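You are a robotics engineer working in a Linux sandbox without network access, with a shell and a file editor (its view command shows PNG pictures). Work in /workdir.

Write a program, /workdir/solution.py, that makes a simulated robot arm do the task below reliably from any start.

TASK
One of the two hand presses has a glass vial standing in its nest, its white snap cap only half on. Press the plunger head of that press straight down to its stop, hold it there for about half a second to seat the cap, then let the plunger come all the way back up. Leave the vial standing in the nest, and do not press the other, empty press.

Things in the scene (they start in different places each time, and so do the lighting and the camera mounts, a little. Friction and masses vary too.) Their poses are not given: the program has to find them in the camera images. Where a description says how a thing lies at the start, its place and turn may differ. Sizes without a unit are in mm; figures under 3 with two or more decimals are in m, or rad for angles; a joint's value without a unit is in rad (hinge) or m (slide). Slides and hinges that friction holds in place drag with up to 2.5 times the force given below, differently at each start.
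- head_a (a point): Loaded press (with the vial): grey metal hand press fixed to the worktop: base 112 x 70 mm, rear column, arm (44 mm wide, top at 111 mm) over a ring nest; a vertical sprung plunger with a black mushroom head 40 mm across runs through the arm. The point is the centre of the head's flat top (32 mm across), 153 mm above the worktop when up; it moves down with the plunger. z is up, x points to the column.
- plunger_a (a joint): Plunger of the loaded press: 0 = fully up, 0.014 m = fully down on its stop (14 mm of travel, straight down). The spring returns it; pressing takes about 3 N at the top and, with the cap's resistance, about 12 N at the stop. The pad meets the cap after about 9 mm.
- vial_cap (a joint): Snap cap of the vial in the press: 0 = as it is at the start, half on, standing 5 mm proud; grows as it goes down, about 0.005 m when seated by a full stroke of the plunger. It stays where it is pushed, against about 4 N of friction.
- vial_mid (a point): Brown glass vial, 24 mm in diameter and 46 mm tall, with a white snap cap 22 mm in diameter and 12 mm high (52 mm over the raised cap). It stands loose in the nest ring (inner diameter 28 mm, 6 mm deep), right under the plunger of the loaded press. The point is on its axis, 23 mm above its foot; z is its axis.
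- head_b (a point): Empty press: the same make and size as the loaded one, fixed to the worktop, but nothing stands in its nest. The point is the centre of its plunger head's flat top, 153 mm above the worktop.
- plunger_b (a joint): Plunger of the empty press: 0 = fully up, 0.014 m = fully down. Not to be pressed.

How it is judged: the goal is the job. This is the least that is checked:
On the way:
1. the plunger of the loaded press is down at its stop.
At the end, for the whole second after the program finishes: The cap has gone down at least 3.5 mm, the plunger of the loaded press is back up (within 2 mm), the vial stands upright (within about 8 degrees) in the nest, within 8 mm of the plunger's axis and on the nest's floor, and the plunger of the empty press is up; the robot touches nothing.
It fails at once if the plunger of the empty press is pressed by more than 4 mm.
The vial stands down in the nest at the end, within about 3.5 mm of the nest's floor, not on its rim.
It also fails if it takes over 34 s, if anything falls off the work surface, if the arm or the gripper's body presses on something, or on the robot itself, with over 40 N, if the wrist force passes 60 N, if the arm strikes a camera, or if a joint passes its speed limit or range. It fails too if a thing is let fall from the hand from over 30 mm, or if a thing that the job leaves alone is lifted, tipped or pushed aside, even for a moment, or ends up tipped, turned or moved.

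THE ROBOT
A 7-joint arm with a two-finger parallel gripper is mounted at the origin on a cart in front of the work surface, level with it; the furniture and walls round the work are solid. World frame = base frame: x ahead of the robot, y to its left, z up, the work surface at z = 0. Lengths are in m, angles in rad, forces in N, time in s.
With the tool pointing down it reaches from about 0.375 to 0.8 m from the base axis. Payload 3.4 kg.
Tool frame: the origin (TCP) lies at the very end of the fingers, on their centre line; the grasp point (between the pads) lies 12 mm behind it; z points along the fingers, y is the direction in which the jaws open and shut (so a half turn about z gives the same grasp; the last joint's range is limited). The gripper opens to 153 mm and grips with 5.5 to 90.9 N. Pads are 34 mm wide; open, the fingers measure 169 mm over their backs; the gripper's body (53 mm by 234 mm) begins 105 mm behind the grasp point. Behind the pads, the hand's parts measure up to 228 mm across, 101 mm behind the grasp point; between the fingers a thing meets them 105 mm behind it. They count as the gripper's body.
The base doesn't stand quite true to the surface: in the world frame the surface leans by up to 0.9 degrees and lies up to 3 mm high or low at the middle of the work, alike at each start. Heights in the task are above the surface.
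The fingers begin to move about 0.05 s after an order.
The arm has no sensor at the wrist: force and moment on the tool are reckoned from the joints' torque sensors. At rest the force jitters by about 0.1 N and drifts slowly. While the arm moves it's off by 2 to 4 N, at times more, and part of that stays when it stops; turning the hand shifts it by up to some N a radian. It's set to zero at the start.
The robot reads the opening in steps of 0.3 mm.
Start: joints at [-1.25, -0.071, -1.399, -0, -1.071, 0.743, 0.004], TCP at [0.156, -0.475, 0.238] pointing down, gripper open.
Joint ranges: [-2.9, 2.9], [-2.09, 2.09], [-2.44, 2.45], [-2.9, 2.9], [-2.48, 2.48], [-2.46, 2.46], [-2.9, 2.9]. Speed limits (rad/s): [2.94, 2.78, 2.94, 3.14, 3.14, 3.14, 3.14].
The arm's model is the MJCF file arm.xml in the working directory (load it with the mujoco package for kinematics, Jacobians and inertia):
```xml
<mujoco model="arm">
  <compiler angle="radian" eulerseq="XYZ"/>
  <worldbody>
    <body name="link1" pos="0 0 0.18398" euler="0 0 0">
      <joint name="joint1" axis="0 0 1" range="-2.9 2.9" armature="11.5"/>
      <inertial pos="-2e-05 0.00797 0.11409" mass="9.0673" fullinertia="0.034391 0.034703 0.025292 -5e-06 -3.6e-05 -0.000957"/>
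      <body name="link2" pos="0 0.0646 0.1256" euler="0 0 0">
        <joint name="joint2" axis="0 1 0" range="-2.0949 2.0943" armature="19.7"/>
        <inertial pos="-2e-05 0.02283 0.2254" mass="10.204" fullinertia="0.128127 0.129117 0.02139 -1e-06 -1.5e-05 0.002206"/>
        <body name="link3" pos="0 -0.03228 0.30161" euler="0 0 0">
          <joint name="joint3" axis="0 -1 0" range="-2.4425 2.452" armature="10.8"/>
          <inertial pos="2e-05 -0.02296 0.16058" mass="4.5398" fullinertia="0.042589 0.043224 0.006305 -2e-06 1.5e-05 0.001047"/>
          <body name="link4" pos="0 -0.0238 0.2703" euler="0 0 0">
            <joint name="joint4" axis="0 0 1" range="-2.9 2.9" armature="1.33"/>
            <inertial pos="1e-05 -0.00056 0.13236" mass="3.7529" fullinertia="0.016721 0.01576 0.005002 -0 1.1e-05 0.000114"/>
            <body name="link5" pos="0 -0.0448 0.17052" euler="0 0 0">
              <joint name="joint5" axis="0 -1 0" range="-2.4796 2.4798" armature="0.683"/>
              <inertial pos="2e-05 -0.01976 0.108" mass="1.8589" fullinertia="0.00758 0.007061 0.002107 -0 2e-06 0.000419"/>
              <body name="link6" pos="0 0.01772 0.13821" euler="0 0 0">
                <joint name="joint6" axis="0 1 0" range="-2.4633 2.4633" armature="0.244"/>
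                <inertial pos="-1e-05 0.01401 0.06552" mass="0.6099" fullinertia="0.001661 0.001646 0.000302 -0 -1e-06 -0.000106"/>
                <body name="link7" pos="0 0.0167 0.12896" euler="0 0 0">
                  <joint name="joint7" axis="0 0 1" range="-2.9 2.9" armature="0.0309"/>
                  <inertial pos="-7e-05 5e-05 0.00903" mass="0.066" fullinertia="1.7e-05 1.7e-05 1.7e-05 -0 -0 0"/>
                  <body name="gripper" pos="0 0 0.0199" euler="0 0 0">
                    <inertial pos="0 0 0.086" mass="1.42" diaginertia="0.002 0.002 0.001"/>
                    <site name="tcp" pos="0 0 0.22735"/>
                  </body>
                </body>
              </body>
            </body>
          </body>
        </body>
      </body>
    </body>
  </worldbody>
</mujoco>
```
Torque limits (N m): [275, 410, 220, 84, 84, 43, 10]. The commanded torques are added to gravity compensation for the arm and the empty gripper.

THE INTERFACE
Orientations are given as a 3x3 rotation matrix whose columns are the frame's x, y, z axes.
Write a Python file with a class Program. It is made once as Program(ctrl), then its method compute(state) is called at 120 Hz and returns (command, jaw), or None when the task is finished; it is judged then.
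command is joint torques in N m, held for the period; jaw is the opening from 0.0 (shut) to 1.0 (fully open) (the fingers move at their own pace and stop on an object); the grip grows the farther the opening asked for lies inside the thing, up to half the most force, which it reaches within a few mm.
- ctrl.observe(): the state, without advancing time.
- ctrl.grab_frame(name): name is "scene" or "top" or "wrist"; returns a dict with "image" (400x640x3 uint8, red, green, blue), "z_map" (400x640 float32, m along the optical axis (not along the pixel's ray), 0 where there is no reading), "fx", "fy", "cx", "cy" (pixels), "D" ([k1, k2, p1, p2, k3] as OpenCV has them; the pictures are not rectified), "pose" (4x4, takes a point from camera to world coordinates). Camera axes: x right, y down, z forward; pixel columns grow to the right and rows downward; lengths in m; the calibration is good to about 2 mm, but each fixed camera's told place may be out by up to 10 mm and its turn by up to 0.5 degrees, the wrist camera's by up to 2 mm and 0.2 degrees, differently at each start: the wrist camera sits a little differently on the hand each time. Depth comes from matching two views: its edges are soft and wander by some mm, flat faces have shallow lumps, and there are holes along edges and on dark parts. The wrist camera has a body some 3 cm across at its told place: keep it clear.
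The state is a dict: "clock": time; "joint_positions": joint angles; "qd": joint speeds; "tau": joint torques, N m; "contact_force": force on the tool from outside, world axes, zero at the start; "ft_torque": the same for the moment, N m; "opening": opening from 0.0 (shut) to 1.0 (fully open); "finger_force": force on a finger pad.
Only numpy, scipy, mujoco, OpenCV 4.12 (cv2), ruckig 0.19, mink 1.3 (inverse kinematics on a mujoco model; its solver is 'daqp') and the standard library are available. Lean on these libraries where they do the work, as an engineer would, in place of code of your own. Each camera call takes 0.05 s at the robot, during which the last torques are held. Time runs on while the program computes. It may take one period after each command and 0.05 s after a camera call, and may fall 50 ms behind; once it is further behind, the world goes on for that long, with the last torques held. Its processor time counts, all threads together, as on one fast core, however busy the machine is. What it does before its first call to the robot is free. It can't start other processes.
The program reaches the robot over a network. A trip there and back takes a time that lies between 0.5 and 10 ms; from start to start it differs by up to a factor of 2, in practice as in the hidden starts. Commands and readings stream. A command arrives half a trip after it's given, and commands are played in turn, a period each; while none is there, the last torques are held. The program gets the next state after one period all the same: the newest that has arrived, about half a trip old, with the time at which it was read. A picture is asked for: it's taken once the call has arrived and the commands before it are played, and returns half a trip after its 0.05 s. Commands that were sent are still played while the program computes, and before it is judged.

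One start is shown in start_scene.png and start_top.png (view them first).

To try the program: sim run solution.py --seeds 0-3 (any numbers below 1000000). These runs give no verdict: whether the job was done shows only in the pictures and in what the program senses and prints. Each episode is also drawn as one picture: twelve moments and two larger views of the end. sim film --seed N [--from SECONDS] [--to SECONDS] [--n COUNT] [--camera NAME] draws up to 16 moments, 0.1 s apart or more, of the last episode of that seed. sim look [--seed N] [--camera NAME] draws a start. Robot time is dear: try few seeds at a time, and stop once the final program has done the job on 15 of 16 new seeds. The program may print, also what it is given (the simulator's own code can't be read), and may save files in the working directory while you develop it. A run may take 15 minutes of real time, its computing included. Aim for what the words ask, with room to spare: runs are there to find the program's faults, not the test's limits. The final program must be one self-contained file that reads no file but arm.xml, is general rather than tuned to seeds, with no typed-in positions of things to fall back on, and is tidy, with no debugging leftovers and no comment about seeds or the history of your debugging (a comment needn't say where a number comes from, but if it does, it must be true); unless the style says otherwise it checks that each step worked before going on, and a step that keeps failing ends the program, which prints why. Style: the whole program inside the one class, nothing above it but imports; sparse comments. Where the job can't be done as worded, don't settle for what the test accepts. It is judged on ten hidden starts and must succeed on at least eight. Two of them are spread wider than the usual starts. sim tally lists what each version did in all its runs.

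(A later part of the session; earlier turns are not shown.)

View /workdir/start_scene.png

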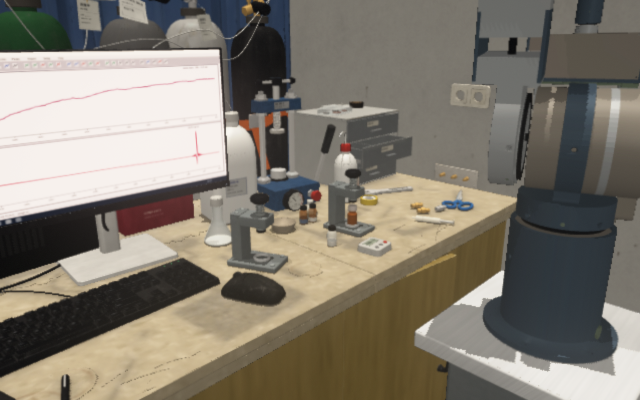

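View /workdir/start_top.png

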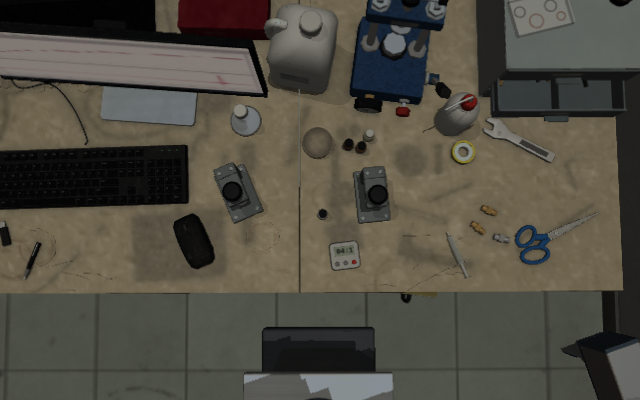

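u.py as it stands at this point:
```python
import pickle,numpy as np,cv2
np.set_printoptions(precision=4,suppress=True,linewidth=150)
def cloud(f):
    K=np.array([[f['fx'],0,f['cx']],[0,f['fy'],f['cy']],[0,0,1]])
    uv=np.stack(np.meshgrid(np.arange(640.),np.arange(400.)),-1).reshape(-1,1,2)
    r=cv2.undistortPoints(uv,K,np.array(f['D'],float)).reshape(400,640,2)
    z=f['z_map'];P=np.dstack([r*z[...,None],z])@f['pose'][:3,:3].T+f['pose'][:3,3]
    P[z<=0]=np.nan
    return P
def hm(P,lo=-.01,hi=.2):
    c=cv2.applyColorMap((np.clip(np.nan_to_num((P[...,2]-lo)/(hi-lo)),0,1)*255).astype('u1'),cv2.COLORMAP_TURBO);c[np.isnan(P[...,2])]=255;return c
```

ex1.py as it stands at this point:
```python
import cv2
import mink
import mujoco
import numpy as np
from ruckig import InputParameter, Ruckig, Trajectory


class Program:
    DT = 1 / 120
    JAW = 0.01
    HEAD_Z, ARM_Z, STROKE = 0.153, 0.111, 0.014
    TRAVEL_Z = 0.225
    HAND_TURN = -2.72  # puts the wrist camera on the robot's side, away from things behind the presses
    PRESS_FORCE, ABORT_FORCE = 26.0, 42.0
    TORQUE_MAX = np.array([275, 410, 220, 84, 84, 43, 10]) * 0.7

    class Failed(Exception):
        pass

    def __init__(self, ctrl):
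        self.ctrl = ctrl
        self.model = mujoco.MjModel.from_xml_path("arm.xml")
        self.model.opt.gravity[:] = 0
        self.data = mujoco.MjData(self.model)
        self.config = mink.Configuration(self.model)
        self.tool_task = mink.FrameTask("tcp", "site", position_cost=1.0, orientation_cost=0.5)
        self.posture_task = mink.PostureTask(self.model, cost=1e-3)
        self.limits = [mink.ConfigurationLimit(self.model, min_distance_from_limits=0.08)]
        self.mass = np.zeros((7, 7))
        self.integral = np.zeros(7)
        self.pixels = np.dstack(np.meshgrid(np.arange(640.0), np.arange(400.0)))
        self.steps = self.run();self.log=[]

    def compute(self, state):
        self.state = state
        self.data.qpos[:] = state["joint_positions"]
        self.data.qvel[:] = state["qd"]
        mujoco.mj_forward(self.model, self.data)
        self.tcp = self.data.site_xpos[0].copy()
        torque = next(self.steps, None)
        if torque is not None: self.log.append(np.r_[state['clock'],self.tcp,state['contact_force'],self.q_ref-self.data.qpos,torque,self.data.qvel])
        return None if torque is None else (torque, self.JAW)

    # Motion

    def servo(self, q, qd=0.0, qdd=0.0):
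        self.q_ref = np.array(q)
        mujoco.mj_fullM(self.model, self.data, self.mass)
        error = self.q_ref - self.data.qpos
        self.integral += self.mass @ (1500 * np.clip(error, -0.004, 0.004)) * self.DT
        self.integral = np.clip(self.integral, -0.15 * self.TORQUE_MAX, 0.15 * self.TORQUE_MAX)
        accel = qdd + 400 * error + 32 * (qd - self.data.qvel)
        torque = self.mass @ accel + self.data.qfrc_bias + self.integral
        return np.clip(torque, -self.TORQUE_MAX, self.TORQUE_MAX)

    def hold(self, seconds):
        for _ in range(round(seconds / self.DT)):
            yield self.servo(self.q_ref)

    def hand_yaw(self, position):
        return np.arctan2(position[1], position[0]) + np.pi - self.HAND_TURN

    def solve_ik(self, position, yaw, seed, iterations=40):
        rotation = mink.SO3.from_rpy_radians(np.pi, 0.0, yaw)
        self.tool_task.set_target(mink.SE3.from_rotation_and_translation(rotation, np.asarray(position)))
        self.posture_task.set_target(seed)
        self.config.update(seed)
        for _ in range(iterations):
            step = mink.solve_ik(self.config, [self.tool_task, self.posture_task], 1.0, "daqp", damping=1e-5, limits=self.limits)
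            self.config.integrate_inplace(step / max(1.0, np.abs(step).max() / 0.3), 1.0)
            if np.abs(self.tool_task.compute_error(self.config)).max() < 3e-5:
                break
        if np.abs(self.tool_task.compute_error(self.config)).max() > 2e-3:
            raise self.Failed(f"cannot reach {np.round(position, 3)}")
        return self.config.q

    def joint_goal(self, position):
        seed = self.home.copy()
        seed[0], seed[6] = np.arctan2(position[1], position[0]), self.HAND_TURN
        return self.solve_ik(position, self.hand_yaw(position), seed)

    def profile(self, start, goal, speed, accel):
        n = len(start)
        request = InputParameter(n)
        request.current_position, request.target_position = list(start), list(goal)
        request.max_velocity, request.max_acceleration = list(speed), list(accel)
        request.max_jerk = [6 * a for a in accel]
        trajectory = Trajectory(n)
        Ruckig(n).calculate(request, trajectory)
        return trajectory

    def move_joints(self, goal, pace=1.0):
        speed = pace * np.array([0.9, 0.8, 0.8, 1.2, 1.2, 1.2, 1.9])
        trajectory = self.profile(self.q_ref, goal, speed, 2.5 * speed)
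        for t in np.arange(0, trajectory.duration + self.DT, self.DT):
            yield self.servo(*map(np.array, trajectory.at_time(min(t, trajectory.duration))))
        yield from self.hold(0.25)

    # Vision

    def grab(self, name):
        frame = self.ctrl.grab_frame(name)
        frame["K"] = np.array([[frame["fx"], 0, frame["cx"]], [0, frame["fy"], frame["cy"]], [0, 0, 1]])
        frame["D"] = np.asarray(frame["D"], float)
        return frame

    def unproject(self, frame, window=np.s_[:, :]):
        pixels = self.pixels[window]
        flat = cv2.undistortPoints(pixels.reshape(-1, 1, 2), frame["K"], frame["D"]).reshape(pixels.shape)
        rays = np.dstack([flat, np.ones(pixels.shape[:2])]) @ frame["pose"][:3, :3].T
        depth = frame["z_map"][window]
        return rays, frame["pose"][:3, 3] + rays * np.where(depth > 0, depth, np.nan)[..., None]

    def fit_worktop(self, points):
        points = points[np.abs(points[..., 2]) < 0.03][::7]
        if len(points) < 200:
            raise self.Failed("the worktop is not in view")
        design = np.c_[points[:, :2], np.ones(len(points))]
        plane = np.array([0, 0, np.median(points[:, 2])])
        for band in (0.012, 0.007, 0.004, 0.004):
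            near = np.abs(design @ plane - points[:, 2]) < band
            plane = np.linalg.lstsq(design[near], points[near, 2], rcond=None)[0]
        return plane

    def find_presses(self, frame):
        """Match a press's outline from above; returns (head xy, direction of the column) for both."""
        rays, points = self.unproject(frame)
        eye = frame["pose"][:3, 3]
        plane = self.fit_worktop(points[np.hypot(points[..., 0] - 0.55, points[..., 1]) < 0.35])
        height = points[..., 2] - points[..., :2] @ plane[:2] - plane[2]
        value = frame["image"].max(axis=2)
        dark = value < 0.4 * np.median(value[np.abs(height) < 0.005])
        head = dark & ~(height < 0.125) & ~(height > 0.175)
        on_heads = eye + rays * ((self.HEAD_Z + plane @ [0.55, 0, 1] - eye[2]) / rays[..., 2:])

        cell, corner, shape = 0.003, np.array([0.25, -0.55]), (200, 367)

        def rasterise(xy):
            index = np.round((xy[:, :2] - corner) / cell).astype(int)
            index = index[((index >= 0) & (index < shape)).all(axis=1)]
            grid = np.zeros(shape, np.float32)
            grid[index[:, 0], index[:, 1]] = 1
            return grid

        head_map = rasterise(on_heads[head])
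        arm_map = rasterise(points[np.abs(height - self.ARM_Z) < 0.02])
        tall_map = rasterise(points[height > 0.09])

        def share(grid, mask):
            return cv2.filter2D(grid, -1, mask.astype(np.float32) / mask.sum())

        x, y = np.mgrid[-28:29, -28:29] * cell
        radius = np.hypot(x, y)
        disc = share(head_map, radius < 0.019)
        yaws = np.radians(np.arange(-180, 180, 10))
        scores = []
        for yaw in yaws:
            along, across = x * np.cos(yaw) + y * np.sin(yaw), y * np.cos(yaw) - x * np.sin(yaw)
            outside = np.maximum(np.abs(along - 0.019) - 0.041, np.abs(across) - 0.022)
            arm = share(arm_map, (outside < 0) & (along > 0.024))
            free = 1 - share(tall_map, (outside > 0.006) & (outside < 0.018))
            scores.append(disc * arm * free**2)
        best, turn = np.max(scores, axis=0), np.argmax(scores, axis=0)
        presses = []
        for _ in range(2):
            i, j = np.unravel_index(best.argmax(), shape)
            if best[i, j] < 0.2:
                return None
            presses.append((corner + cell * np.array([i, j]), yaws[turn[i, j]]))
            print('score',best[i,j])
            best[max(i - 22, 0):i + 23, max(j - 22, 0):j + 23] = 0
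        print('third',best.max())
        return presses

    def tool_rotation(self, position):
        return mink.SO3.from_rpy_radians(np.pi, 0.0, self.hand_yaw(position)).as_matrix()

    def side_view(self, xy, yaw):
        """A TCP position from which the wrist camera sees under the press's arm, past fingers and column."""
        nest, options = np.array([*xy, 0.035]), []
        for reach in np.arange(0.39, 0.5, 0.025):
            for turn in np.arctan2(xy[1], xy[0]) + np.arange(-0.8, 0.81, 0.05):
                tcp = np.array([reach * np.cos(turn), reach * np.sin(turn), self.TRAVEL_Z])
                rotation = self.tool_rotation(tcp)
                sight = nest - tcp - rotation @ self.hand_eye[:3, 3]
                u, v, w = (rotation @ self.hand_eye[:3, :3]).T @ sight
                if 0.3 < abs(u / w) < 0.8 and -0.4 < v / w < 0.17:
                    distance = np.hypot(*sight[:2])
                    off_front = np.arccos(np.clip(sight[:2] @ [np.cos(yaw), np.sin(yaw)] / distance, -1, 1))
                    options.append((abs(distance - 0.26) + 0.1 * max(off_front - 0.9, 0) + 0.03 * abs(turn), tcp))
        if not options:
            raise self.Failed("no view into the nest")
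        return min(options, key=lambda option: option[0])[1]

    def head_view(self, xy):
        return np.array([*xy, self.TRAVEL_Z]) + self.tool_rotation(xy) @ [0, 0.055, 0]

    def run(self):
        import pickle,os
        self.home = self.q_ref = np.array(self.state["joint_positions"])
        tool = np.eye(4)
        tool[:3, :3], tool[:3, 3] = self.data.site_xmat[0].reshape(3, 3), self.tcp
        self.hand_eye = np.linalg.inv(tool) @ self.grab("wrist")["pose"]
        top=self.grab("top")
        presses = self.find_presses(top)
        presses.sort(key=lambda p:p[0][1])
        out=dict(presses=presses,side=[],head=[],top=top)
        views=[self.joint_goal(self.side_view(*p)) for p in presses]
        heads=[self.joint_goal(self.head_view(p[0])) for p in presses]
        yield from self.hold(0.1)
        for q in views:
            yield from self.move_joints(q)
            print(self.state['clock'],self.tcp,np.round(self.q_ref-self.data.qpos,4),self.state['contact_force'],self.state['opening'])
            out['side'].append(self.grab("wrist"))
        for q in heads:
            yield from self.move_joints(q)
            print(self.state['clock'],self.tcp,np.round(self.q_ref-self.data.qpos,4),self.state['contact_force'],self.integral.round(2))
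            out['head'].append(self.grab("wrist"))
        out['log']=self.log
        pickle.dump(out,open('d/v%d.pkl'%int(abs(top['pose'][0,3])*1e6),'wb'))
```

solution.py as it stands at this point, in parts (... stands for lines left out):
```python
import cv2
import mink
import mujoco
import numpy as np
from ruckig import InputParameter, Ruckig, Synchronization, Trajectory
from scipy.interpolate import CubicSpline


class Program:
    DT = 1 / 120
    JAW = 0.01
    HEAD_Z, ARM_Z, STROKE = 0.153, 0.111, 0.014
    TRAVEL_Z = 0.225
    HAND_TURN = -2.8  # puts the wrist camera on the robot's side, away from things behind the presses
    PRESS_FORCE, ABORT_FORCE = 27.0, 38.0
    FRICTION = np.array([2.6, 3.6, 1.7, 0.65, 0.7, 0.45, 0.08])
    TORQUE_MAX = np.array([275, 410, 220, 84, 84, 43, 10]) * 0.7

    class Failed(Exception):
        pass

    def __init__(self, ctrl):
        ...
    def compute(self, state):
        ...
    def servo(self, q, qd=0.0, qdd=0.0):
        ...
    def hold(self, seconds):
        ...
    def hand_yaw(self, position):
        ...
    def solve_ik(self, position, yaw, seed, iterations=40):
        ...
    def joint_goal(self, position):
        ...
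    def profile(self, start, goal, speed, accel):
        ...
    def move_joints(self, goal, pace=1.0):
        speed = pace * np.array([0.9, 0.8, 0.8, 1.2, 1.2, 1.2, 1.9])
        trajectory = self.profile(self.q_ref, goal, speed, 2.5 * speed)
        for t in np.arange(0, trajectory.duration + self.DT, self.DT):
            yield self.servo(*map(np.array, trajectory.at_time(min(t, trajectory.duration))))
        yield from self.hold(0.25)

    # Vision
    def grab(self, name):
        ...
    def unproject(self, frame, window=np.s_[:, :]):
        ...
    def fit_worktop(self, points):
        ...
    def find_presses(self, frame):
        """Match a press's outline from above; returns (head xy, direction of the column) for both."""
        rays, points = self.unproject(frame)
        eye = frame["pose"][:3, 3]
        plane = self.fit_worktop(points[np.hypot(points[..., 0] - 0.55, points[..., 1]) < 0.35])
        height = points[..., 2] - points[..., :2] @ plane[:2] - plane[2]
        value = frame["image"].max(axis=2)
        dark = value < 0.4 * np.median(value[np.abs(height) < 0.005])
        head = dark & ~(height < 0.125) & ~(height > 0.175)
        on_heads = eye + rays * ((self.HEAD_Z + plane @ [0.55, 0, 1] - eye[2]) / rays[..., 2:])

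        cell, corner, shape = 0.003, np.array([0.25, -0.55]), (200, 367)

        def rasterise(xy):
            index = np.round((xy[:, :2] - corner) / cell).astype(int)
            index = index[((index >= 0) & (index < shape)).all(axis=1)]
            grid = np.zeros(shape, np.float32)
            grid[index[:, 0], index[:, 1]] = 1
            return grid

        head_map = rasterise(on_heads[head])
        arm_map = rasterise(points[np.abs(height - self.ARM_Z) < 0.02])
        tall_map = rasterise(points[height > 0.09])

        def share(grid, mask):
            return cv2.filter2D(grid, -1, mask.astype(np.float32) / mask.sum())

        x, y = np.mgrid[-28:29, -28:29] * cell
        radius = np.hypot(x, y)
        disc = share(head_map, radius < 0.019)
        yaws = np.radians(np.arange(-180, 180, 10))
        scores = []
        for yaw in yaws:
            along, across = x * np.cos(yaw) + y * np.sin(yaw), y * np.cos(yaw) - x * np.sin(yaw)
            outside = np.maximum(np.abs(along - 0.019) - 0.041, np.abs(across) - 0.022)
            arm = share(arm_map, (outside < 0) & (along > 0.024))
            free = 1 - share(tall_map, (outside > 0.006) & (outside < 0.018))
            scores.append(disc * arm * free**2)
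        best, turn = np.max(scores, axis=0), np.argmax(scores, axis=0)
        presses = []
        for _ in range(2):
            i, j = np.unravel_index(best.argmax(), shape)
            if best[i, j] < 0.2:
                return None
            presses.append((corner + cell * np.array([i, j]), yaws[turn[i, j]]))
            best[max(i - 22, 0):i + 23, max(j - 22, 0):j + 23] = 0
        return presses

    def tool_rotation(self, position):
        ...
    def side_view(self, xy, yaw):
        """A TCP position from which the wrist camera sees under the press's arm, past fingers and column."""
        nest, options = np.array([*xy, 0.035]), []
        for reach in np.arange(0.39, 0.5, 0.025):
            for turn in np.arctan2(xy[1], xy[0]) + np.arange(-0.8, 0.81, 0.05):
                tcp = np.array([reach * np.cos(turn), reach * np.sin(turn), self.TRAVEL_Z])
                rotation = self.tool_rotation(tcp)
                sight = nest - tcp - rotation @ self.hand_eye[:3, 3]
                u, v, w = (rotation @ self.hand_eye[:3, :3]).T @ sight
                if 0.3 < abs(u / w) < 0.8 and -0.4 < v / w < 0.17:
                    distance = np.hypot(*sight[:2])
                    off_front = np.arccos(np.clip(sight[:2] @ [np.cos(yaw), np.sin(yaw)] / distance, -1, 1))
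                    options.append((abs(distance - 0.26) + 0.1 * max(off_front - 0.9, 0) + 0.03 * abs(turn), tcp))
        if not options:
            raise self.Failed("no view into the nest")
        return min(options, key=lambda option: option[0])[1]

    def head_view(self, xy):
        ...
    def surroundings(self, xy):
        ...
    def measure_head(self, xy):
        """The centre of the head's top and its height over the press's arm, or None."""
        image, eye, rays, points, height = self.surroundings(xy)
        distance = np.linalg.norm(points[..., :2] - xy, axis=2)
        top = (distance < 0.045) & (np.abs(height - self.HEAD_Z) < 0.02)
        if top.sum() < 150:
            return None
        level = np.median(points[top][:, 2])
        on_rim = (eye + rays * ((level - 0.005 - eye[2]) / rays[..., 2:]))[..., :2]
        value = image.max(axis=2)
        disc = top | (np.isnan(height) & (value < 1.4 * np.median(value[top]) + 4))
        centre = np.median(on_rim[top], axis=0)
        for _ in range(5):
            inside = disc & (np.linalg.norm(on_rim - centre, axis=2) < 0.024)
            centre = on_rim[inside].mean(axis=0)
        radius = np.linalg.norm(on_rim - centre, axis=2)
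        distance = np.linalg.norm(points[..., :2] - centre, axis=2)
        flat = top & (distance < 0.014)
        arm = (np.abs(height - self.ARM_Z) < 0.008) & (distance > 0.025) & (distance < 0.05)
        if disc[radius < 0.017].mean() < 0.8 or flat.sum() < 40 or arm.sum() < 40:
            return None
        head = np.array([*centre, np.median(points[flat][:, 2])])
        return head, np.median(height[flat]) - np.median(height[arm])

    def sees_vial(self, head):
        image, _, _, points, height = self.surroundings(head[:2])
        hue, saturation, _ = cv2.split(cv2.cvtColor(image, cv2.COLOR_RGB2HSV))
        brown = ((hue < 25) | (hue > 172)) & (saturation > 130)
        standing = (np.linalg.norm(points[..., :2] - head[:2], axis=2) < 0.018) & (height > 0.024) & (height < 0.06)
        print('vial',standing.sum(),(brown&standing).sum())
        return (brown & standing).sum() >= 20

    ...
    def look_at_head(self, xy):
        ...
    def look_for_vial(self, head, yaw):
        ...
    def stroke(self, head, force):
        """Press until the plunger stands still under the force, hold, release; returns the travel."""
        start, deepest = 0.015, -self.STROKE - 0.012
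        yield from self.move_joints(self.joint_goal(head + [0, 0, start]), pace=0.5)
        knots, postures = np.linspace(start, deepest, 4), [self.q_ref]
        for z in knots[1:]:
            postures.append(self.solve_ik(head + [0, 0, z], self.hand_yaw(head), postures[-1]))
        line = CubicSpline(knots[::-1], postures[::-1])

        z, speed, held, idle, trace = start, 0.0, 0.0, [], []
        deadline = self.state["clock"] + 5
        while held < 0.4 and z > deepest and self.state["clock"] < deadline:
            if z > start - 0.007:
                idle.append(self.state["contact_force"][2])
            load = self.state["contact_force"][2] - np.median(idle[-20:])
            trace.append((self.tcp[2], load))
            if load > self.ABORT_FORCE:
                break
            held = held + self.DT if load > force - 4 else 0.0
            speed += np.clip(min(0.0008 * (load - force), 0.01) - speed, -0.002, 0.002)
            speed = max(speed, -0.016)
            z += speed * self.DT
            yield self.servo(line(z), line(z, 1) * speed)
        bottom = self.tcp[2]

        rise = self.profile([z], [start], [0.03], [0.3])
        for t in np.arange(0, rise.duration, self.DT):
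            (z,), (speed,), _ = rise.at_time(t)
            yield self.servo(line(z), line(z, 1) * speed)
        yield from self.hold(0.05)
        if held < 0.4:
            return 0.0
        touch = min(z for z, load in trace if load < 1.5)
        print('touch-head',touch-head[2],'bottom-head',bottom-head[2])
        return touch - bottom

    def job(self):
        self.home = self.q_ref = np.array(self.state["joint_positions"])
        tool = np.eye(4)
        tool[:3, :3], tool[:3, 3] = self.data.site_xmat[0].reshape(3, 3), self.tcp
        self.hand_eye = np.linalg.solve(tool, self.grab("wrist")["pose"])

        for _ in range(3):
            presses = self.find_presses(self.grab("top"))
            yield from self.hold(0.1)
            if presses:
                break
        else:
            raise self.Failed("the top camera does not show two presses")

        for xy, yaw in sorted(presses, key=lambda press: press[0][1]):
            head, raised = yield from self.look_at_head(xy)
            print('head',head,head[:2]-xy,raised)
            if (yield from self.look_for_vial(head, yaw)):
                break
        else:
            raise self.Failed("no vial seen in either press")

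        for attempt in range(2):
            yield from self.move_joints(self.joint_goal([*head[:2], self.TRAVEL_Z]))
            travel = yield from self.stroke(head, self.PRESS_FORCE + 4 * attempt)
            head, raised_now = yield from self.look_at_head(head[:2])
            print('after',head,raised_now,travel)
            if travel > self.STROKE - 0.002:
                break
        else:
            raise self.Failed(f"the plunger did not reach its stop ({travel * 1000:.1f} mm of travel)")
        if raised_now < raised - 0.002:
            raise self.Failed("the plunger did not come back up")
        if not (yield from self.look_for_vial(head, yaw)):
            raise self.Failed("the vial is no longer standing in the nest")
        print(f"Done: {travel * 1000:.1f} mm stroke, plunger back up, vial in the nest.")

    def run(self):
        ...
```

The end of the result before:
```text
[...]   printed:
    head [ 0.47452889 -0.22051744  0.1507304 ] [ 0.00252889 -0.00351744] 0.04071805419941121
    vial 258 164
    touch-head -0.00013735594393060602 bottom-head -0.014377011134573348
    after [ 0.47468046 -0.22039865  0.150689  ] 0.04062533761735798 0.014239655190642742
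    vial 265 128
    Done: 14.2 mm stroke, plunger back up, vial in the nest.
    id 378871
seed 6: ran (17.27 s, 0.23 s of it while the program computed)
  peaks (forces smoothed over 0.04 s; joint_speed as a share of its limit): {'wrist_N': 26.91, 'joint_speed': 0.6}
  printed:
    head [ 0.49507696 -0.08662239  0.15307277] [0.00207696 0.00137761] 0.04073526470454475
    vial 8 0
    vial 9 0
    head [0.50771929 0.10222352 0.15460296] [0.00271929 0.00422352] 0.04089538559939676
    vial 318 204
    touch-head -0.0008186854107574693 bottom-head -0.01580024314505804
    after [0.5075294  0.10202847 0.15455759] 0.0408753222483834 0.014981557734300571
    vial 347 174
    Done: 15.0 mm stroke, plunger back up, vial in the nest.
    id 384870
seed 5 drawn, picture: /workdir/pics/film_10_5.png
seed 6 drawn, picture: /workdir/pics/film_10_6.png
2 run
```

```bash
cd /workdir; cat > pl.py <<'E'
from u import *
import sys
for k in sys.argv[1:]:
    L=pickle.load(open(f'd/r{k}.pkl','rb'))['log'];i=L[:,3].argmin()
    print(k,'max err',np.abs(L[:,7:14]).max(0),'q7',L[:,-1].min())
    p=L[i,1:4]
    for r in L[i-300:i+130:8]: print('%.2f'%r[0],((r[1:4]-p)*1000).round(2),r[4:7].round(1))
    far=np.linalg.norm(L[:,1:3]-p[:2],axis=1)>.02;print('min z away',L[far,3].min())
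E
python pl.py 378871 384870; sim film --seed 6 --from 9 --to 17.2 --n 12 --camera scene
```

View /workdir/pics/film_10_6.png

```text
378871 max err [0.0005 0.0009 0.0019 0.0001 0.002  0.0033 0.0188] q7 -2.811601238320124
6.60 [-0.06  0.01 29.48] [ 3.3 -3.6  0.6]
6.67 [-0.08  0.02 28.6 ] [ 3.9 -4.2  0.6]
6.73 [-0.03 -0.01 27.18] [ 3.6 -4.7  0.5]
6.80 [ 0.01 -0.02 25.94] [ 3.9 -4.7  0.7]
6.87 [ 0.01 -0.04 24.86] [ 3.4 -4.5  0.5]
6.93 [ 0.   -0.04 23.86] [ 3.5 -4.3  0.3]
7.00 [-0.02 -0.03 22.83] [ 3.3 -3.7  0.1]
7.07 [-0.04 -0.01 21.78] [ 2.9 -4.  -0.1]
7.13 [-0.03 -0.02 20.76] [ 3.1 -4.3 -0.1]
7.20 [-0.04 -0.03 19.7 ] [ 2.7 -4.5 -0.1]
7.27 [-0.03 -0.04 18.67] [ 2.8 -5.2 -0.1]
7.33 [-0.03 -0.03 17.6 ] [ 2.1 -4.7 -0.2]
7.40 [-0.05 -0.03 16.52] [ 2.4 -5.  -0.6]
7.47 [-0.06 -0.03 15.44] [ 2.1 -4.6 -0.4]
7.53 [-0.05 -0.03 14.4 ] [ 2.5 -4.  -0.4]
7.60 [-0.03 -0.02 13.45] [ 2.1 -4.   2.7]
7.67 [-0.03 -0.02 12.49] [ 2.1 -3.8  3. ]
7.73 [-0.03 -0.01 11.43] [ 1.9 -3.9  3.6]
7.80 [-0.03 -0.02 10.37] [ 1.7 -3.5  4.1]
7.87 [-0.03 -0.01  9.26] [ 2.  -3.5  3.6]
7.93 [-0.03 -0.02  8.17] [ 1.7 -3.1  4.4]
8.00 [-0.04 -0.01  7.06] [ 2.3 -2.7  4.5]
8.07 [-0.01 -0.02  6.02] [ 2.3 -2.4  5.6]
8.13 [-0.01 -0.02  5.01] [ 1.1 -1.  13.5]
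8.20 [-0.03  0.    4.52] [ 1.5 -1.2 14. ]
8.27 [-0.02  0.    4.04] [ 1.4 -1.1 14. ]
8.33 [-0.01 -0.    3.34] [ 1.7 -0.8 14.6]
8.40 [-0.01  0.    2.56] [ 2.6 -0.9 14.6]
8.47 [-0.01  0.01  1.77] [ 2.5 -0.3 14.9]
8.53 [-0.01  0.02  1.01] [ 2.8 -0.3 15.3]
8.60 [-0.01 -0.    0.32] [ 3.   0.  15.5]
8.67 [0.01 0.01 0.02] [ 1.6  0.7 28.3]
8.73 [ 0.01 -0.    0.04] [ 1.3  0.7 24.2]
8.80 [ 0.02 -0.    0.04] [ 1.6  0.7 25. ]
8.87 [-0.   -0.    0.02] [ 1.6  0.6 26.6]
8.93 [ 0.01 -0.    0.03] [ 1.6  0.5 27.2]
9.00 [-0.01 -0.01  0.02] [ 1.9  0.5 27.7]
9.07 [-0.    0.    0.02] [ 1.8  0.5 28.7]
9.13 [-0.01  0.01  0.03] [ 2.4  0.4 27.2]
9.20 [-0.02  0.02  0.18] [ 3.6 -0.5  7.7]
9.27 [-0.01 -0.    1.18] [ 3.3 -0.4  7.7]
9.33 [-0.01 -0.    3.24] [ 3.1 -1.5  7.7]
9.40 [-0.02 -0.01  5.55] [ 2.9 -1.9  6.3]
9.47 [-0.03 -0.02  7.85] [ 2.5 -2.4  5.5]
9.53 [-0.03 -0.03 10.05] [ 2.3 -3.5  5. ]
9.60 [-0.04 -0.02 12.19] [ 2.2 -3.6  4.4]
9.67 [-0.04 -0.03 14.27] [ 2.5 -3.3  2.6]
9.73 [ 0.24 -0.15 16.22] [ 3.2 -3.4  0.7]
9.80 [ 0.45 -0.25 18.22] [ 3.6 -3.1  0.4]
9.87 [ 0.44 -0.24 20.3 ] [ 3.  -3.1  0.6]
9.93 [ 0.34 -0.2  22.41] [ 3.5 -3.7 -0.2]
10.00 [ 0.22 -0.13 24.47] [ 3.7 -3.6 -0.7]
10.07 [ 0.12 -0.11 26.5 ] [ 3.9 -3.7 -0.4]
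10.13 [ 0.06 -0.07 28.35] [ 4.3 -3.4 -1. ]
min z away 0.1885405384803185
384870 max err [0.0005 0.0009 0.0019 0.0001 0.0014 0.003  0.0188] q7 -2.811459053837763
9.64 [-0.09 -0.11 29.64] [ 0.4 -5.3 -0.3]
9.71 [-0.03 -0.09 28.25] [-0.1 -4.7 -0.1]
9.78 [-0.01 -0.07 27.06] [ 0.2 -4.8 -0.1]
9.84 [-0.01 -0.08 26.01] [ 0.2 -4.8 -0.3]
9.91 [-0.04 -0.08 24.96] [-0.5 -4.5 -0.4]
9.97 [-0.04 -0.08 23.97] [-0.4 -3.8 -0.5]
10.04 [-0.06 -0.07 22.91] [-0.2 -2.9 -0.4]
10.11 [-0.07 -0.09 21.89] [-0.7 -2.9  0.3]
10.18 [-0.08 -0.07 20.83] [-0.7 -3.2  0.8]
10.24 [-0.07 -0.08 19.78] [-0.2 -3.5  0.9]
10.31 [-0.04 -0.07 18.72] [-0.5 -3.7  0.8]
10.38 [-0.05 -0.08 17.67] [-0.8 -4.   0.9]
10.44 [-0.06 -0.08 16.6 ] [-1.1 -4.1  0.8]
10.51 [-0.06 -0.08 15.54] [-0.8 -3.6  1.1]
10.57 [-0.07 -0.07 14.46] [-0.8 -3.8  1.4]
10.64 [-0.06 -0.08 13.51] [-1.8 -4.   4.9]
10.71 [-0.06 -0.07 12.57] [-2.3 -3.7  5.7]
10.78 [-0.04 -0.07 11.51] [-2.6 -3.5  5.5]
10.84 [-0.04 -0.07 10.43] [-2.1 -3.3  6.1]
10.91 [-0.04 -0.06  9.35] [-2.9 -3.8  6.1]
10.97 [-0.04 -0.06  8.24] [-3.  -3.6  6.1]
11.04 [-0.05 -0.05  7.16] [-3.  -3.5  6.7]
11.11 [-0.03 -0.05  6.07] [-2.9 -3.6  6.8]
11.18 [-0.02 -0.05  5.01] [-3.2 -3.6 12.8]
11.24 [-0.02 -0.04  4.53] [-2.6 -3.6 13.7]
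11.31 [-0.01 -0.03  4.06] [-2.2 -3.4 13.7]
11.38 [-0.01 -0.05  3.38] [-2.5 -3.6 14.1]
11.44 [-0.02 -0.03  2.61] [-2.5 -3.3 14.3]
11.51 [-0.01 -0.03  1.88] [-2.4 -3.1 14.6]
11.57 [ 0.01 -0.04  1.17] [-2.  -3.2 14.4]
11.64 [-0.01 -0.02  0.45] [-2.1 -3.2 14.7]
11.71 [ 0.01 -0.02  0.01] [-3.7 -3.5 28.3]
11.78 [ 0.03 -0.02  0.04] [-3.6 -3.4 23. ]
11.84 [ 0.01 -0.01  0.02] [-3.5 -3.4 24.1]
11.91 [ 0.02 -0.02  0.03] [-3.4 -3.4 25.5]
11.97 [ 0.02 -0.03  0.02] [-3.4 -3.2 26.9]
12.04 [ 0.   -0.02  0.  ] [-3.4 -3.3 27.1]
12.11 [ 0.   -0.03  0.01] [-3.2 -3.2 28.2]
12.18 [ 0.01 -0.03  0.  ] [-3.2 -3.5 28. ]
12.24 [-0.02 -0.02  0.14] [-1.9 -3.3  9.9]
12.31 [-0.01 -0.03  1.04] [-2.4 -3.5  7.9]
12.38 [-0.01 -0.03  3.04] [-2.3 -4.5  8.2]
12.44 [-0.03 -0.05  5.38] [-1.7 -4.3  7.7]
12.51 [-0.04 -0.04  7.66] [-1.2 -4.8  7.1]
12.57 [-0.04 -0.06  9.84] [-0.5 -5.1  6.4]
12.64 [-0.05 -0.06 11.95] [-0.2 -6.2  4.5]
12.71 [-0.06 -0.07 14.03] [-0.3 -6.1  3.5]
12.78 [ 0.06 -0.04 15.96] [ 0.7 -6.  -0.3]
12.84 [ 0.19 -0.02 17.96] [ 0.2 -5.  -0.9]
12.91 [ 0.22 -0.02 20.03] [ 0.2 -4.5 -0.5]
12.97 [ 0.17 -0.   22.1 ] [ 0.6 -4.4 -0.4]
13.04 [ 0.09 -0.04 24.15] [ 0.1 -4.6 -1.5]
13.11 [ 0.05 -0.05 26.2 ] [-0.  -5.  -1.4]
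13.18 [ 0.02 -0.05 28.25] [ 0.5 -4.6 -1.5]
min z away 0.19074163026934324
picture: /workdir/pics/part_0_6.png
```

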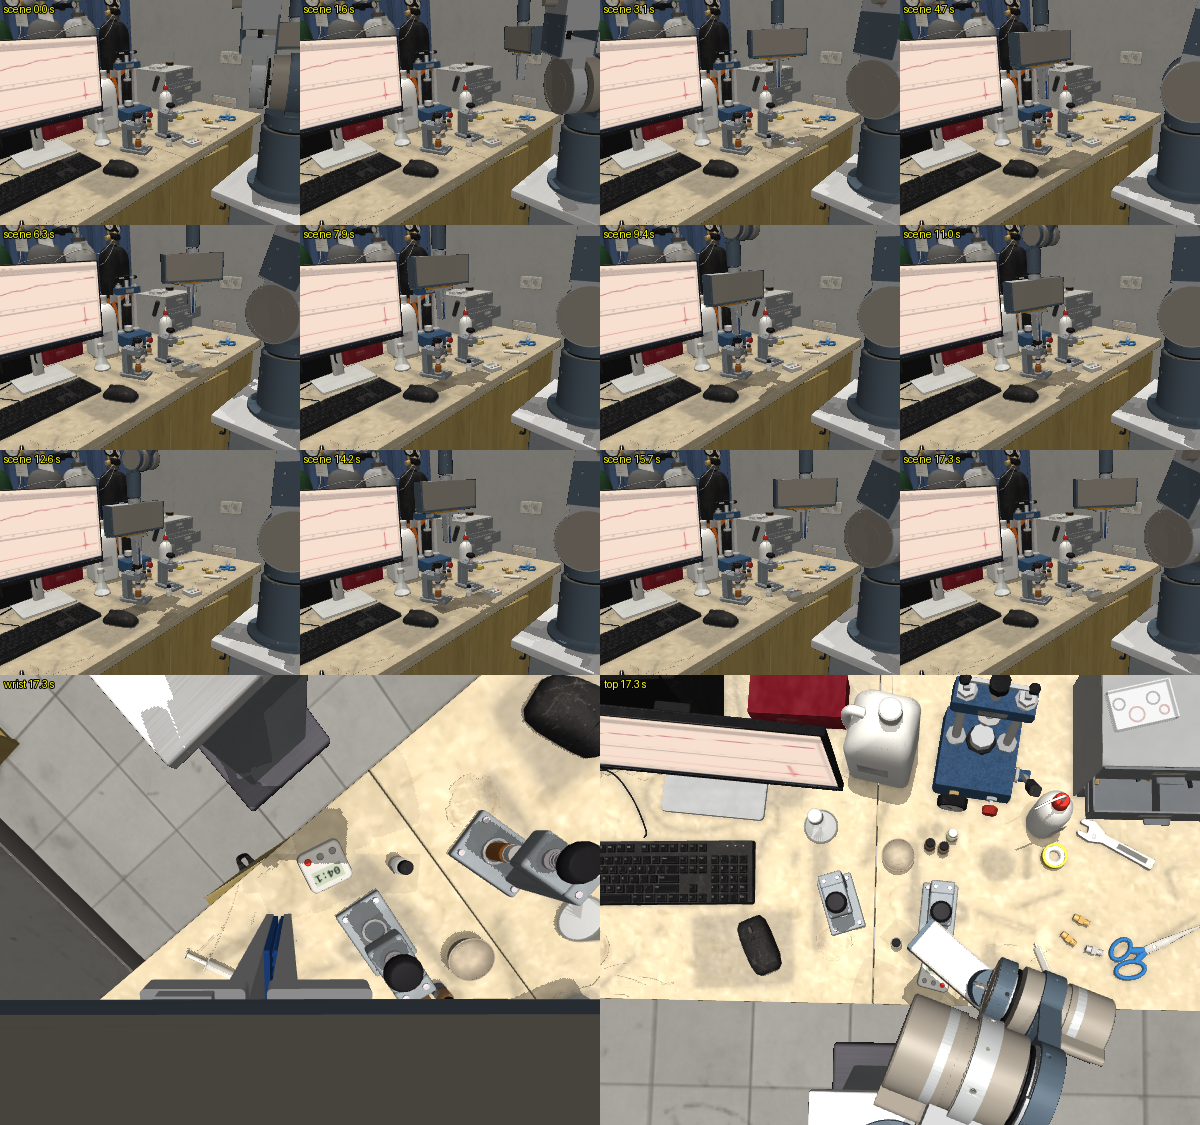

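```bash
cd /workdir; python - <<'E'
s=open('solution.py').read()
s="\n".join(l for l in s.split("\n") if "print('" not in l)
s=s.replace('''        touch = min(z for z, load in trace if load < 1.5)
        return touch - bottom
''','''
        # The force reading drifts, so first touch is taken from the step the spring's preload makes.
        heights, loads = np.array(trace).T
        jumps = np.convolve(loads, [1] * 6 + [-1] * 6, "same")
        jumps[np.abs(heights - head[2]) > 0.005] = -np.inf
        return heights[jumps.argmax()] - bottom
''')
s=s.replace('''self.DT, self.DT):
            yield self.servo(*map''','''self.DT, self.DT):
            if np.linalg.norm(self.state["contact_force"]) > self.BUMP_FORCE:
                self.q_ref = self.data.qpos.copy()
                raise self.Failed("the hand ran into something")
            yield self.servo(*map''')
s=s.replace("PRESS_FORCE, ABORT_FORCE = 27.0, 38.0","PRESS_FORCE, ABORT_FORCE, BUMP_FORCE = 27.0, 38.0, 30.0")
s=s.replace("self.PRESS_FORCE + 4 * attempt","self.PRESS_FORCE + 3 * attempt")
s=s.replace("held < 0.4","held < self.DWELL").replace("    TRAVEL_Z = 0.225\n","    TRAVEL_Z = 0.225\n    DWELL = 0.42  # at full force; building it up and letting it off add about 0.1 s on the stop\n")
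s=s.replace("""            held = held + self.DT if load > force - 4 else 0.0""","""            held = held + self.DT if load > force - 5 else 0.0""")
open('solution.py','w').write(s)
E
python - <<'E'
from solution import *
from u import *
p=Program(None);p.home=np.array([0,-0.071,-1.399,0,-1.071,0.743,0])
p.hand_eye=np.array([[ 0.0004,0.9722,0.234,-0.0752],[-1.,0.0002,0.0008,-0.0152],[0.0007,-0.234,0.9722,-0.2079],[0,0,0,1]])
for x in(.36,.42,.5,.6,.68):
  for y in(-.35,-.15,0,.15,.3):
    r=[]
    for yaw in np.radians([-90,-60,-30,0,30,60,90]):
      try:
        xy=np.array([x,y]);t=p.side_view(xy,yaw);p.joint_goal(t);p.joint_goal(p.head_view(xy));p.joint_goal([x,y,.125])
        s=xy-(t+p.tool_rotation(t)@p.hand_eye[:3,3])[:2];d=np.hypot(*s)
        r.append('%.2f/%3d'%(d,np.degrees(np.arccos(s@[np.cos(yaw),np.sin(yaw)]/d))))
      except p.Failed as e:r.append(str(e))
    print(x,y,r)
E
rm pics/look*; for s in $(seq 10 33); do sim look --seed $s --camera top; done > lk.txt; python - <<'E'
import cv2,numpy as np
I=[]
for k,l in enumerate(open('lk.txt')):
    i=cv2.imread(l.split()[-1])[50:300,160:500].copy();cv2.putText(i,str(k+10),(5,240),0,.7,(0,255,255),2);I.append(i)
cv2.imwrite('m1.png',np.vstack([np.hstack(I[k:k+4]) for k in range(0,24,4)]))
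E
```

View /workdir/m1.png

```text
0.36 -0.35 ['0.26/ 12', '0.26/ 42', '0.25/ 60', '0.26/  8', '0.26/ 38', '0.25/ 57', '0.25/ 87']
0.36 -0.15 ['0.26/ 11', '0.26/ 41', '0.26/ 48', '0.26/ 78', '0.26/108', '0.16/ 27', '0.16/ 57']
0.36 0 ['0.26/ 28', '0.26/  1', '0.26/ 31', '0.26/ 61', '0.26/ 91', '0.26/121', '0.13/ 25']
0.36 0.15 ['0.26/ 33', '0.26/  3', '0.26/ 26', '0.26/ 33', '0.26/ 63', '0.16/ 18', '0.16/ 11']
0.36 0.3 ['0.26/ 65', '0.26/ 41', '0.26/ 11', '0.26/ 18', '0.26/ 52', '0.26/ 22', '0.26/  7']
0.42 -0.35 ['0.26/  0', '0.26/ 29', '0.26/ 59', '0.26/ 15', '0.26/ 45', '0.25/ 50', '0.25/ 80']
0.42 -0.15 ['0.26/ 23', '0.26/  6', '0.26/ 36', '0.26/ 66', '0.23/  4', '0.23/ 34', '0.23/ 64']
0.42 0 ['0.26/ 27', '0.26/  2', '0.26/ 32', '0.26/ 51', '0.26/ 81', '0.20/ 10', '0.20/ 40']
0.42 0.15 ['0.26/ 40', '0.26/ 33', '0.26/  3', '0.26/ 26', '0.26/ 56', '0.23/  4', '0.23/ 25']
0.42 0.3 ['0.27/ 70', '0.25/ 46', '0.25/ 16', '0.26/ 67', '0.26/ 49', '0.26/ 19', '0.26/ 10']
0.5 -0.35 ['0.24/ 67', '0.26/ 45', '0.26/ 15', '0.26/ 14', '0.26/ 44', '0.26/ 59', '0.26/ 89']
0.5 -0.15 ['0.26/ 24', '0.26/  5', '0.26/ 35', '0.26/ 14', '0.26/ 15', '0.26/ 45', '0.26/ 58']
0.5 0 ['0.26/ 31', '0.26/  1', '0.26/ 28', '0.26/ 52', '0.26/  5', '0.26/ 24', '0.26/ 54']
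0.5 0.15 ['0.25/ 52', '0.26/ 28', '0.26/  1', '0.26/ 47', '0.26/ 17', '0.26/ 12', '0.26/ 42']
0.5 0.3 ['0.26/139', '0.26/109', '0.26/ 79', '0.26/ 49', '0.26/ 30', '0.26/  0', '0.26/ 29']
0.6 -0.35 ['0.29/ 77', '0.29/ 47', '0.29/ 17', '0.29/ 12', '0.29/ 42', '0.29/ 72', '0.29/102']
0.6 -0.15 ['0.26/ 92', '0.26/ 62', '0.26/ 32', '0.26/  2', '0.26/ 27', '0.26/ 47', '0.27/ 69']
0.6 0 ['0.26/104', '0.26/ 74', '0.26/ 44', '0.26/ 14', '0.26/ 15', '0.26/ 45', '0.27/ 51']
0.6 0.15 ['0.26/120', '0.26/ 90', '0.26/ 60', '0.26/ 30', '0.26/  0', '0.26/ 29', '0.26/ 49']
0.6 0.3 ['0.26/131', '0.26/101', '0.26/ 71', '0.26/ 41', '0.26/ 11', '0.26/ 18', '0.26/ 48']
0.68 -0.35 ['no view into the nest', 'no view into the nest', 'no view into the nest', 'no view into the nest', 'no view into the nest', 'no view into the nest', 'no view into the nest']
0.68 -0.15 ['0.30/ 98', '0.30/ 68', '0.30/ 38', '0.30/  8', '0.30/ 21', '0.30/ 51', '0.30/ 81']
0.68 0 ['0.28/108', '0.28/ 78', '0.28/ 48', '0.28/ 18', '0.28/ 11', '0.28/ 41', '0.28/ 71']
0.68 0.15 ['0.30/123', '0.30/ 93', '0.30/ 63', '0.30/ 33', '0.30/  3', '0.30/ 26', '0.30/ 56']
0.68 0.3 ['0.36/134', '0.36/104', '0.36/ 74', '0.36/ 44', '0.36/ 14', '0.36/ 15', '0.36/ 45']
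```

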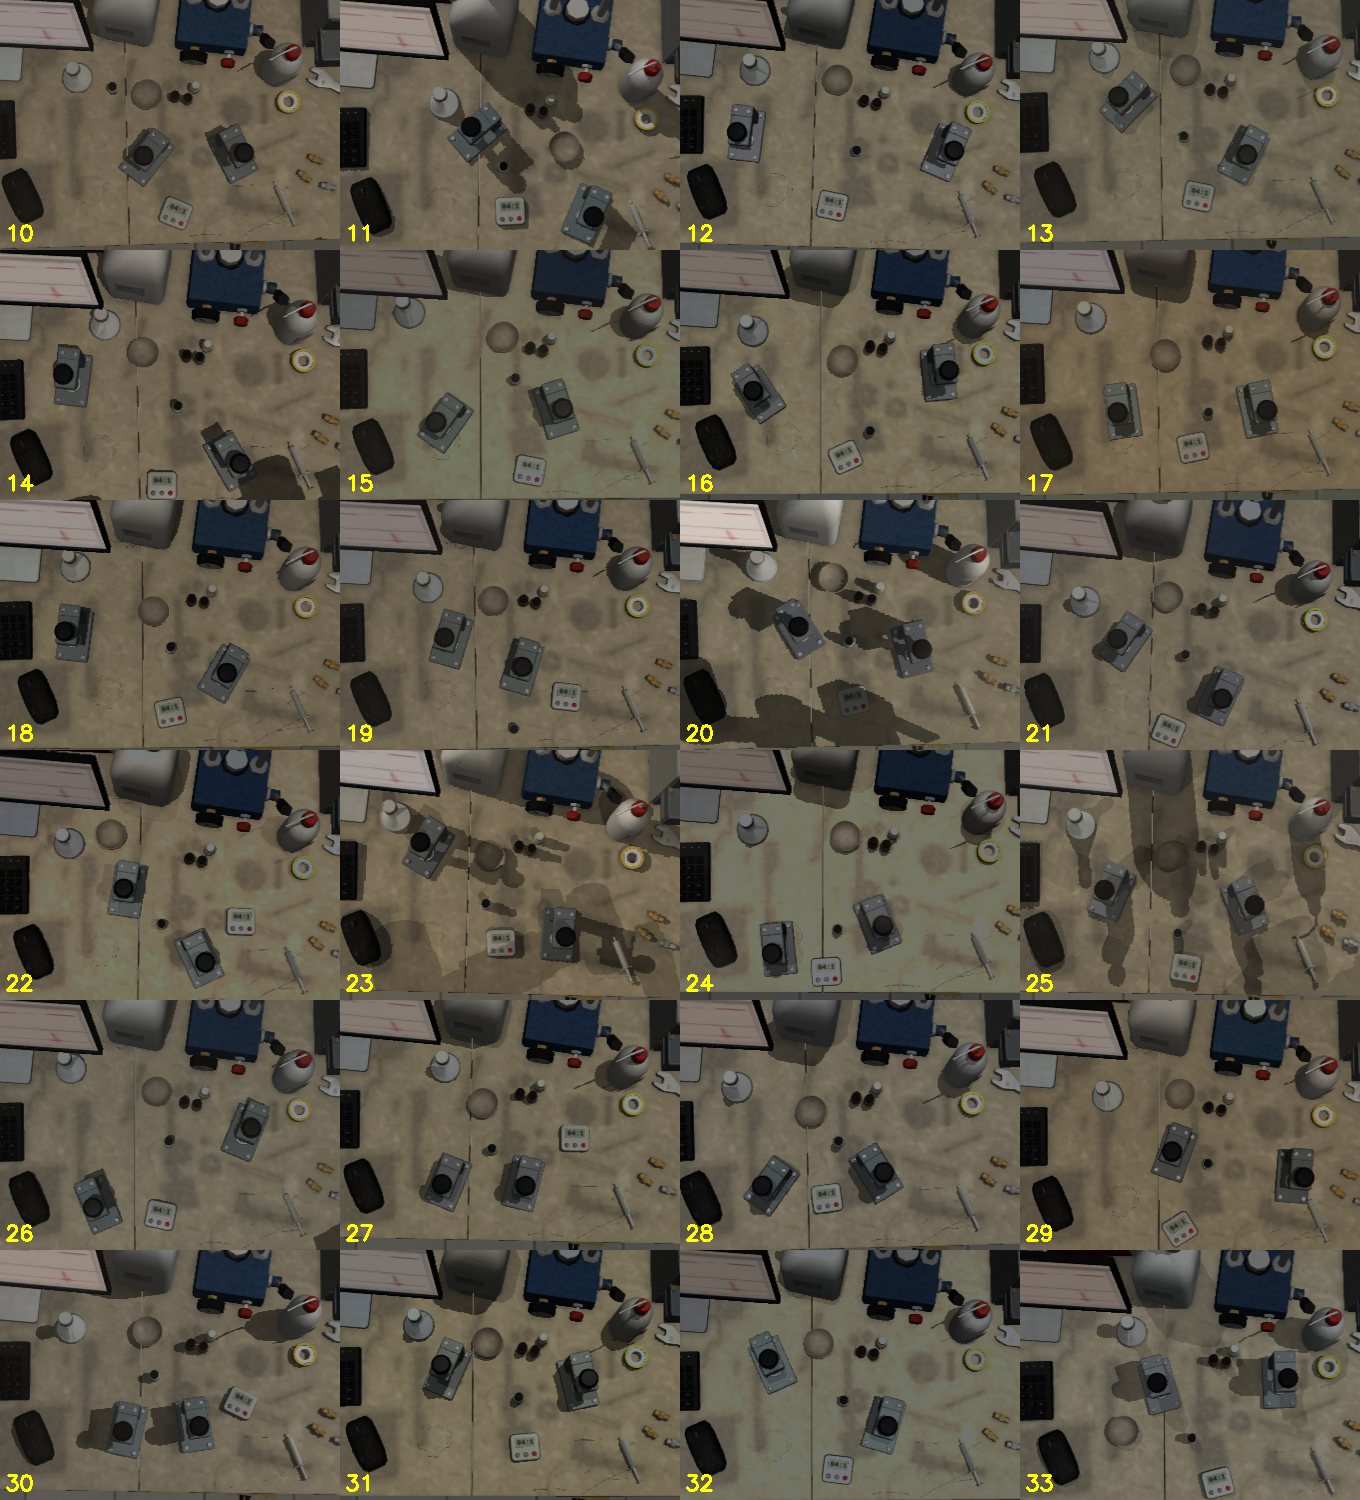

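```bash
cd /workdir; python - <<'E'
s=open('solution.py').read()
s=s.replace("dark = value < 0.4 * np.median","dark = value < 0.6 * np.median")
s=s.replace("head = dark & ~(height < 0.125) & ~(height > 0.175)","head = (np.abs(height - self.HEAD_Z) < 0.022) | (dark & np.isnan(height))")
s=s.replace("np.arange(0.39, 0.5, 0.025)","np.arange(0.39, 0.55, 0.025)")
s=s.replace("+ 0.03 * abs(turn), tcp))","+ 0.03 * abs(turn), tcp))")
open('solution.py','w').write(s)
d=s.replace("            presses.append(","            print('score',best[i,j])\n            presses.append(").replace("        return presses","        print('third',best.max())\n        return presses")
d=d.replace("        return (brown & st","        print('vial',standing.sum(),(brown&standing).sum())\n        return (brown & st").replace("        head = np.array([*centre","        print('disc',disc[radius < 0.017].mean(),top.sum(),flat.sum(),arm.sum(),centre-xy)\n        head = np.array([*centre").replace("        return heights[jumps","        print('touch-head',heights[jumps.argmax()]-head[2],jumps.max()/6)\n        return heights[jumps")
open('dev.py','w').write(d+open('dev.txt').read())
E
sim run dev.py --seeds 11,20,23,24,27 2>&1 || sim run --help
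```

```text
seed 11: ran (17.31 s, 0.27 s of it while the program computed)
  peaks (forces smoothed over 0.04 s; joint_speed as a share of its limit): {'wrist_N': 31.22, 'joint_speed': 0.6}
  printed:
    score 0.7969521
    score 0.7732558
    third 0.26338357
    disc 1.0 990 558 533 [0.01737107 0.00140594]
    vial 17 0
    vial 17 0
    disc 1.0 967 520 720 [ 0.01687059 -0.00298151]
    vial 260 167
    touch-head 0.0004161027356204272 3.084623205626471
    disc 1.0 1009 530 768 [1.68694361e-04 8.47972246e-05]
    vial 285 126
    Done: 14.1 mm stroke, plunger back up, vial in the nest.
    id 377693
seed 20: ran (14.21 s, 0.17 s of it while the program computed)
  peaks (forces smoothed over 0.04 s; joint_speed as a share of its limit): {'wrist_N': 30.17, 'joint_speed': 0.6}
  printed:
    score 0.85825026
    score 0.83109635
    third 0.20917906
    disc 0.9988358556461001 994 525 678 [0.00565109 0.00588217]
    vial 266 185
    touch-head -0.0008085635576297878 3.4214712574852633
    disc 1.0 1075 567 705 [-5.77294610e-05  3.23533295e-04]
    vial 322 162
    Done: 14.2 mm stroke, plunger back up, vial in the nest.
    id 408994
seed 23: ran (18.58 s, 0.19 s of it while the program computed)
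  peaks (forces smoothed over 0.04 s; joint_speed as a share of its limit): {'wrist_N': 28.23, 'joint_speed': 0.6}
  printed:
    score 0.91640824
    score 0.83455145
    third 0.31575578
    disc 1.0 1064 591 615 [0.00450176 0.00595704]
    vial 16 0
    vial 13 0
    disc 1.0 968 470 780 [-0.00190242  0.00566142]
    vial 255 162
    touch-head -0.002505941280704971 3.135087823495596
    disc 1.0 1053 578 752 [-1.14421523e-04 -7.69018429e-05]
    vial 262 130
    Done: 14.1 mm stroke, plunger back up, vial in the nest.
    id 385175
seed 24: ran (14.67 s, 0.16 s of it while the program computed)
  peaks (forces smoothed over 0.04 s; joint_speed as a share of its limit): {'wrist_N': 28.19, 'joint_speed': 0.6}
  printed:
    score 0.8618383
    score 0.8397199
    third 0.26999423
    disc 1.0 897 486 712 [ 0.0056658  -0.01314233]
    vial 312 211
    touch-head -0.00040030330914289647 3.36010686304024
    disc 1.0 1070 577 715 [3.04882657e-05 4.45577699e-04]
    vial 334 150
    Done: 14.1 mm stroke, plunger back up, vial in the nest.
    id 399164
seed 27: ran (14.66 s, 0.2 s of it while the program computed)
  peaks (forces smoothed over 0.04 s; joint_speed as a share of its limit): {'wrist_N': 30.42, 'joint_speed': 0.6}
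  printed:
    score 0.95842147
    score 0.87931645
    third 0.23910362
    disc 1.0 1022 543 623 [-0.00429948  0.00212694]
    vial 262 171
    touch-head 2.192498529934861e-05 3.477262448315893
    disc 1.0 1040 545 607 [ 8.49072012e-05 -1.51120742e-04]
    vial 276 139
    Done: 14.1 mm stroke, plunger back up, vial in the nest.
    id 392425
seed 11 drawn, picture: /workdir/pics/film_15_11.png
seed 20 drawn, picture: /workdir/pics/film_15_20.png
seed 23 drawn, picture: /workdir/pics/film_15_23.png
seed 24 drawn, picture: /workdir/pics/film_15_24.png
seed 27 drawn, picture: /workdir/pics/film_15_27.png
5 run
```

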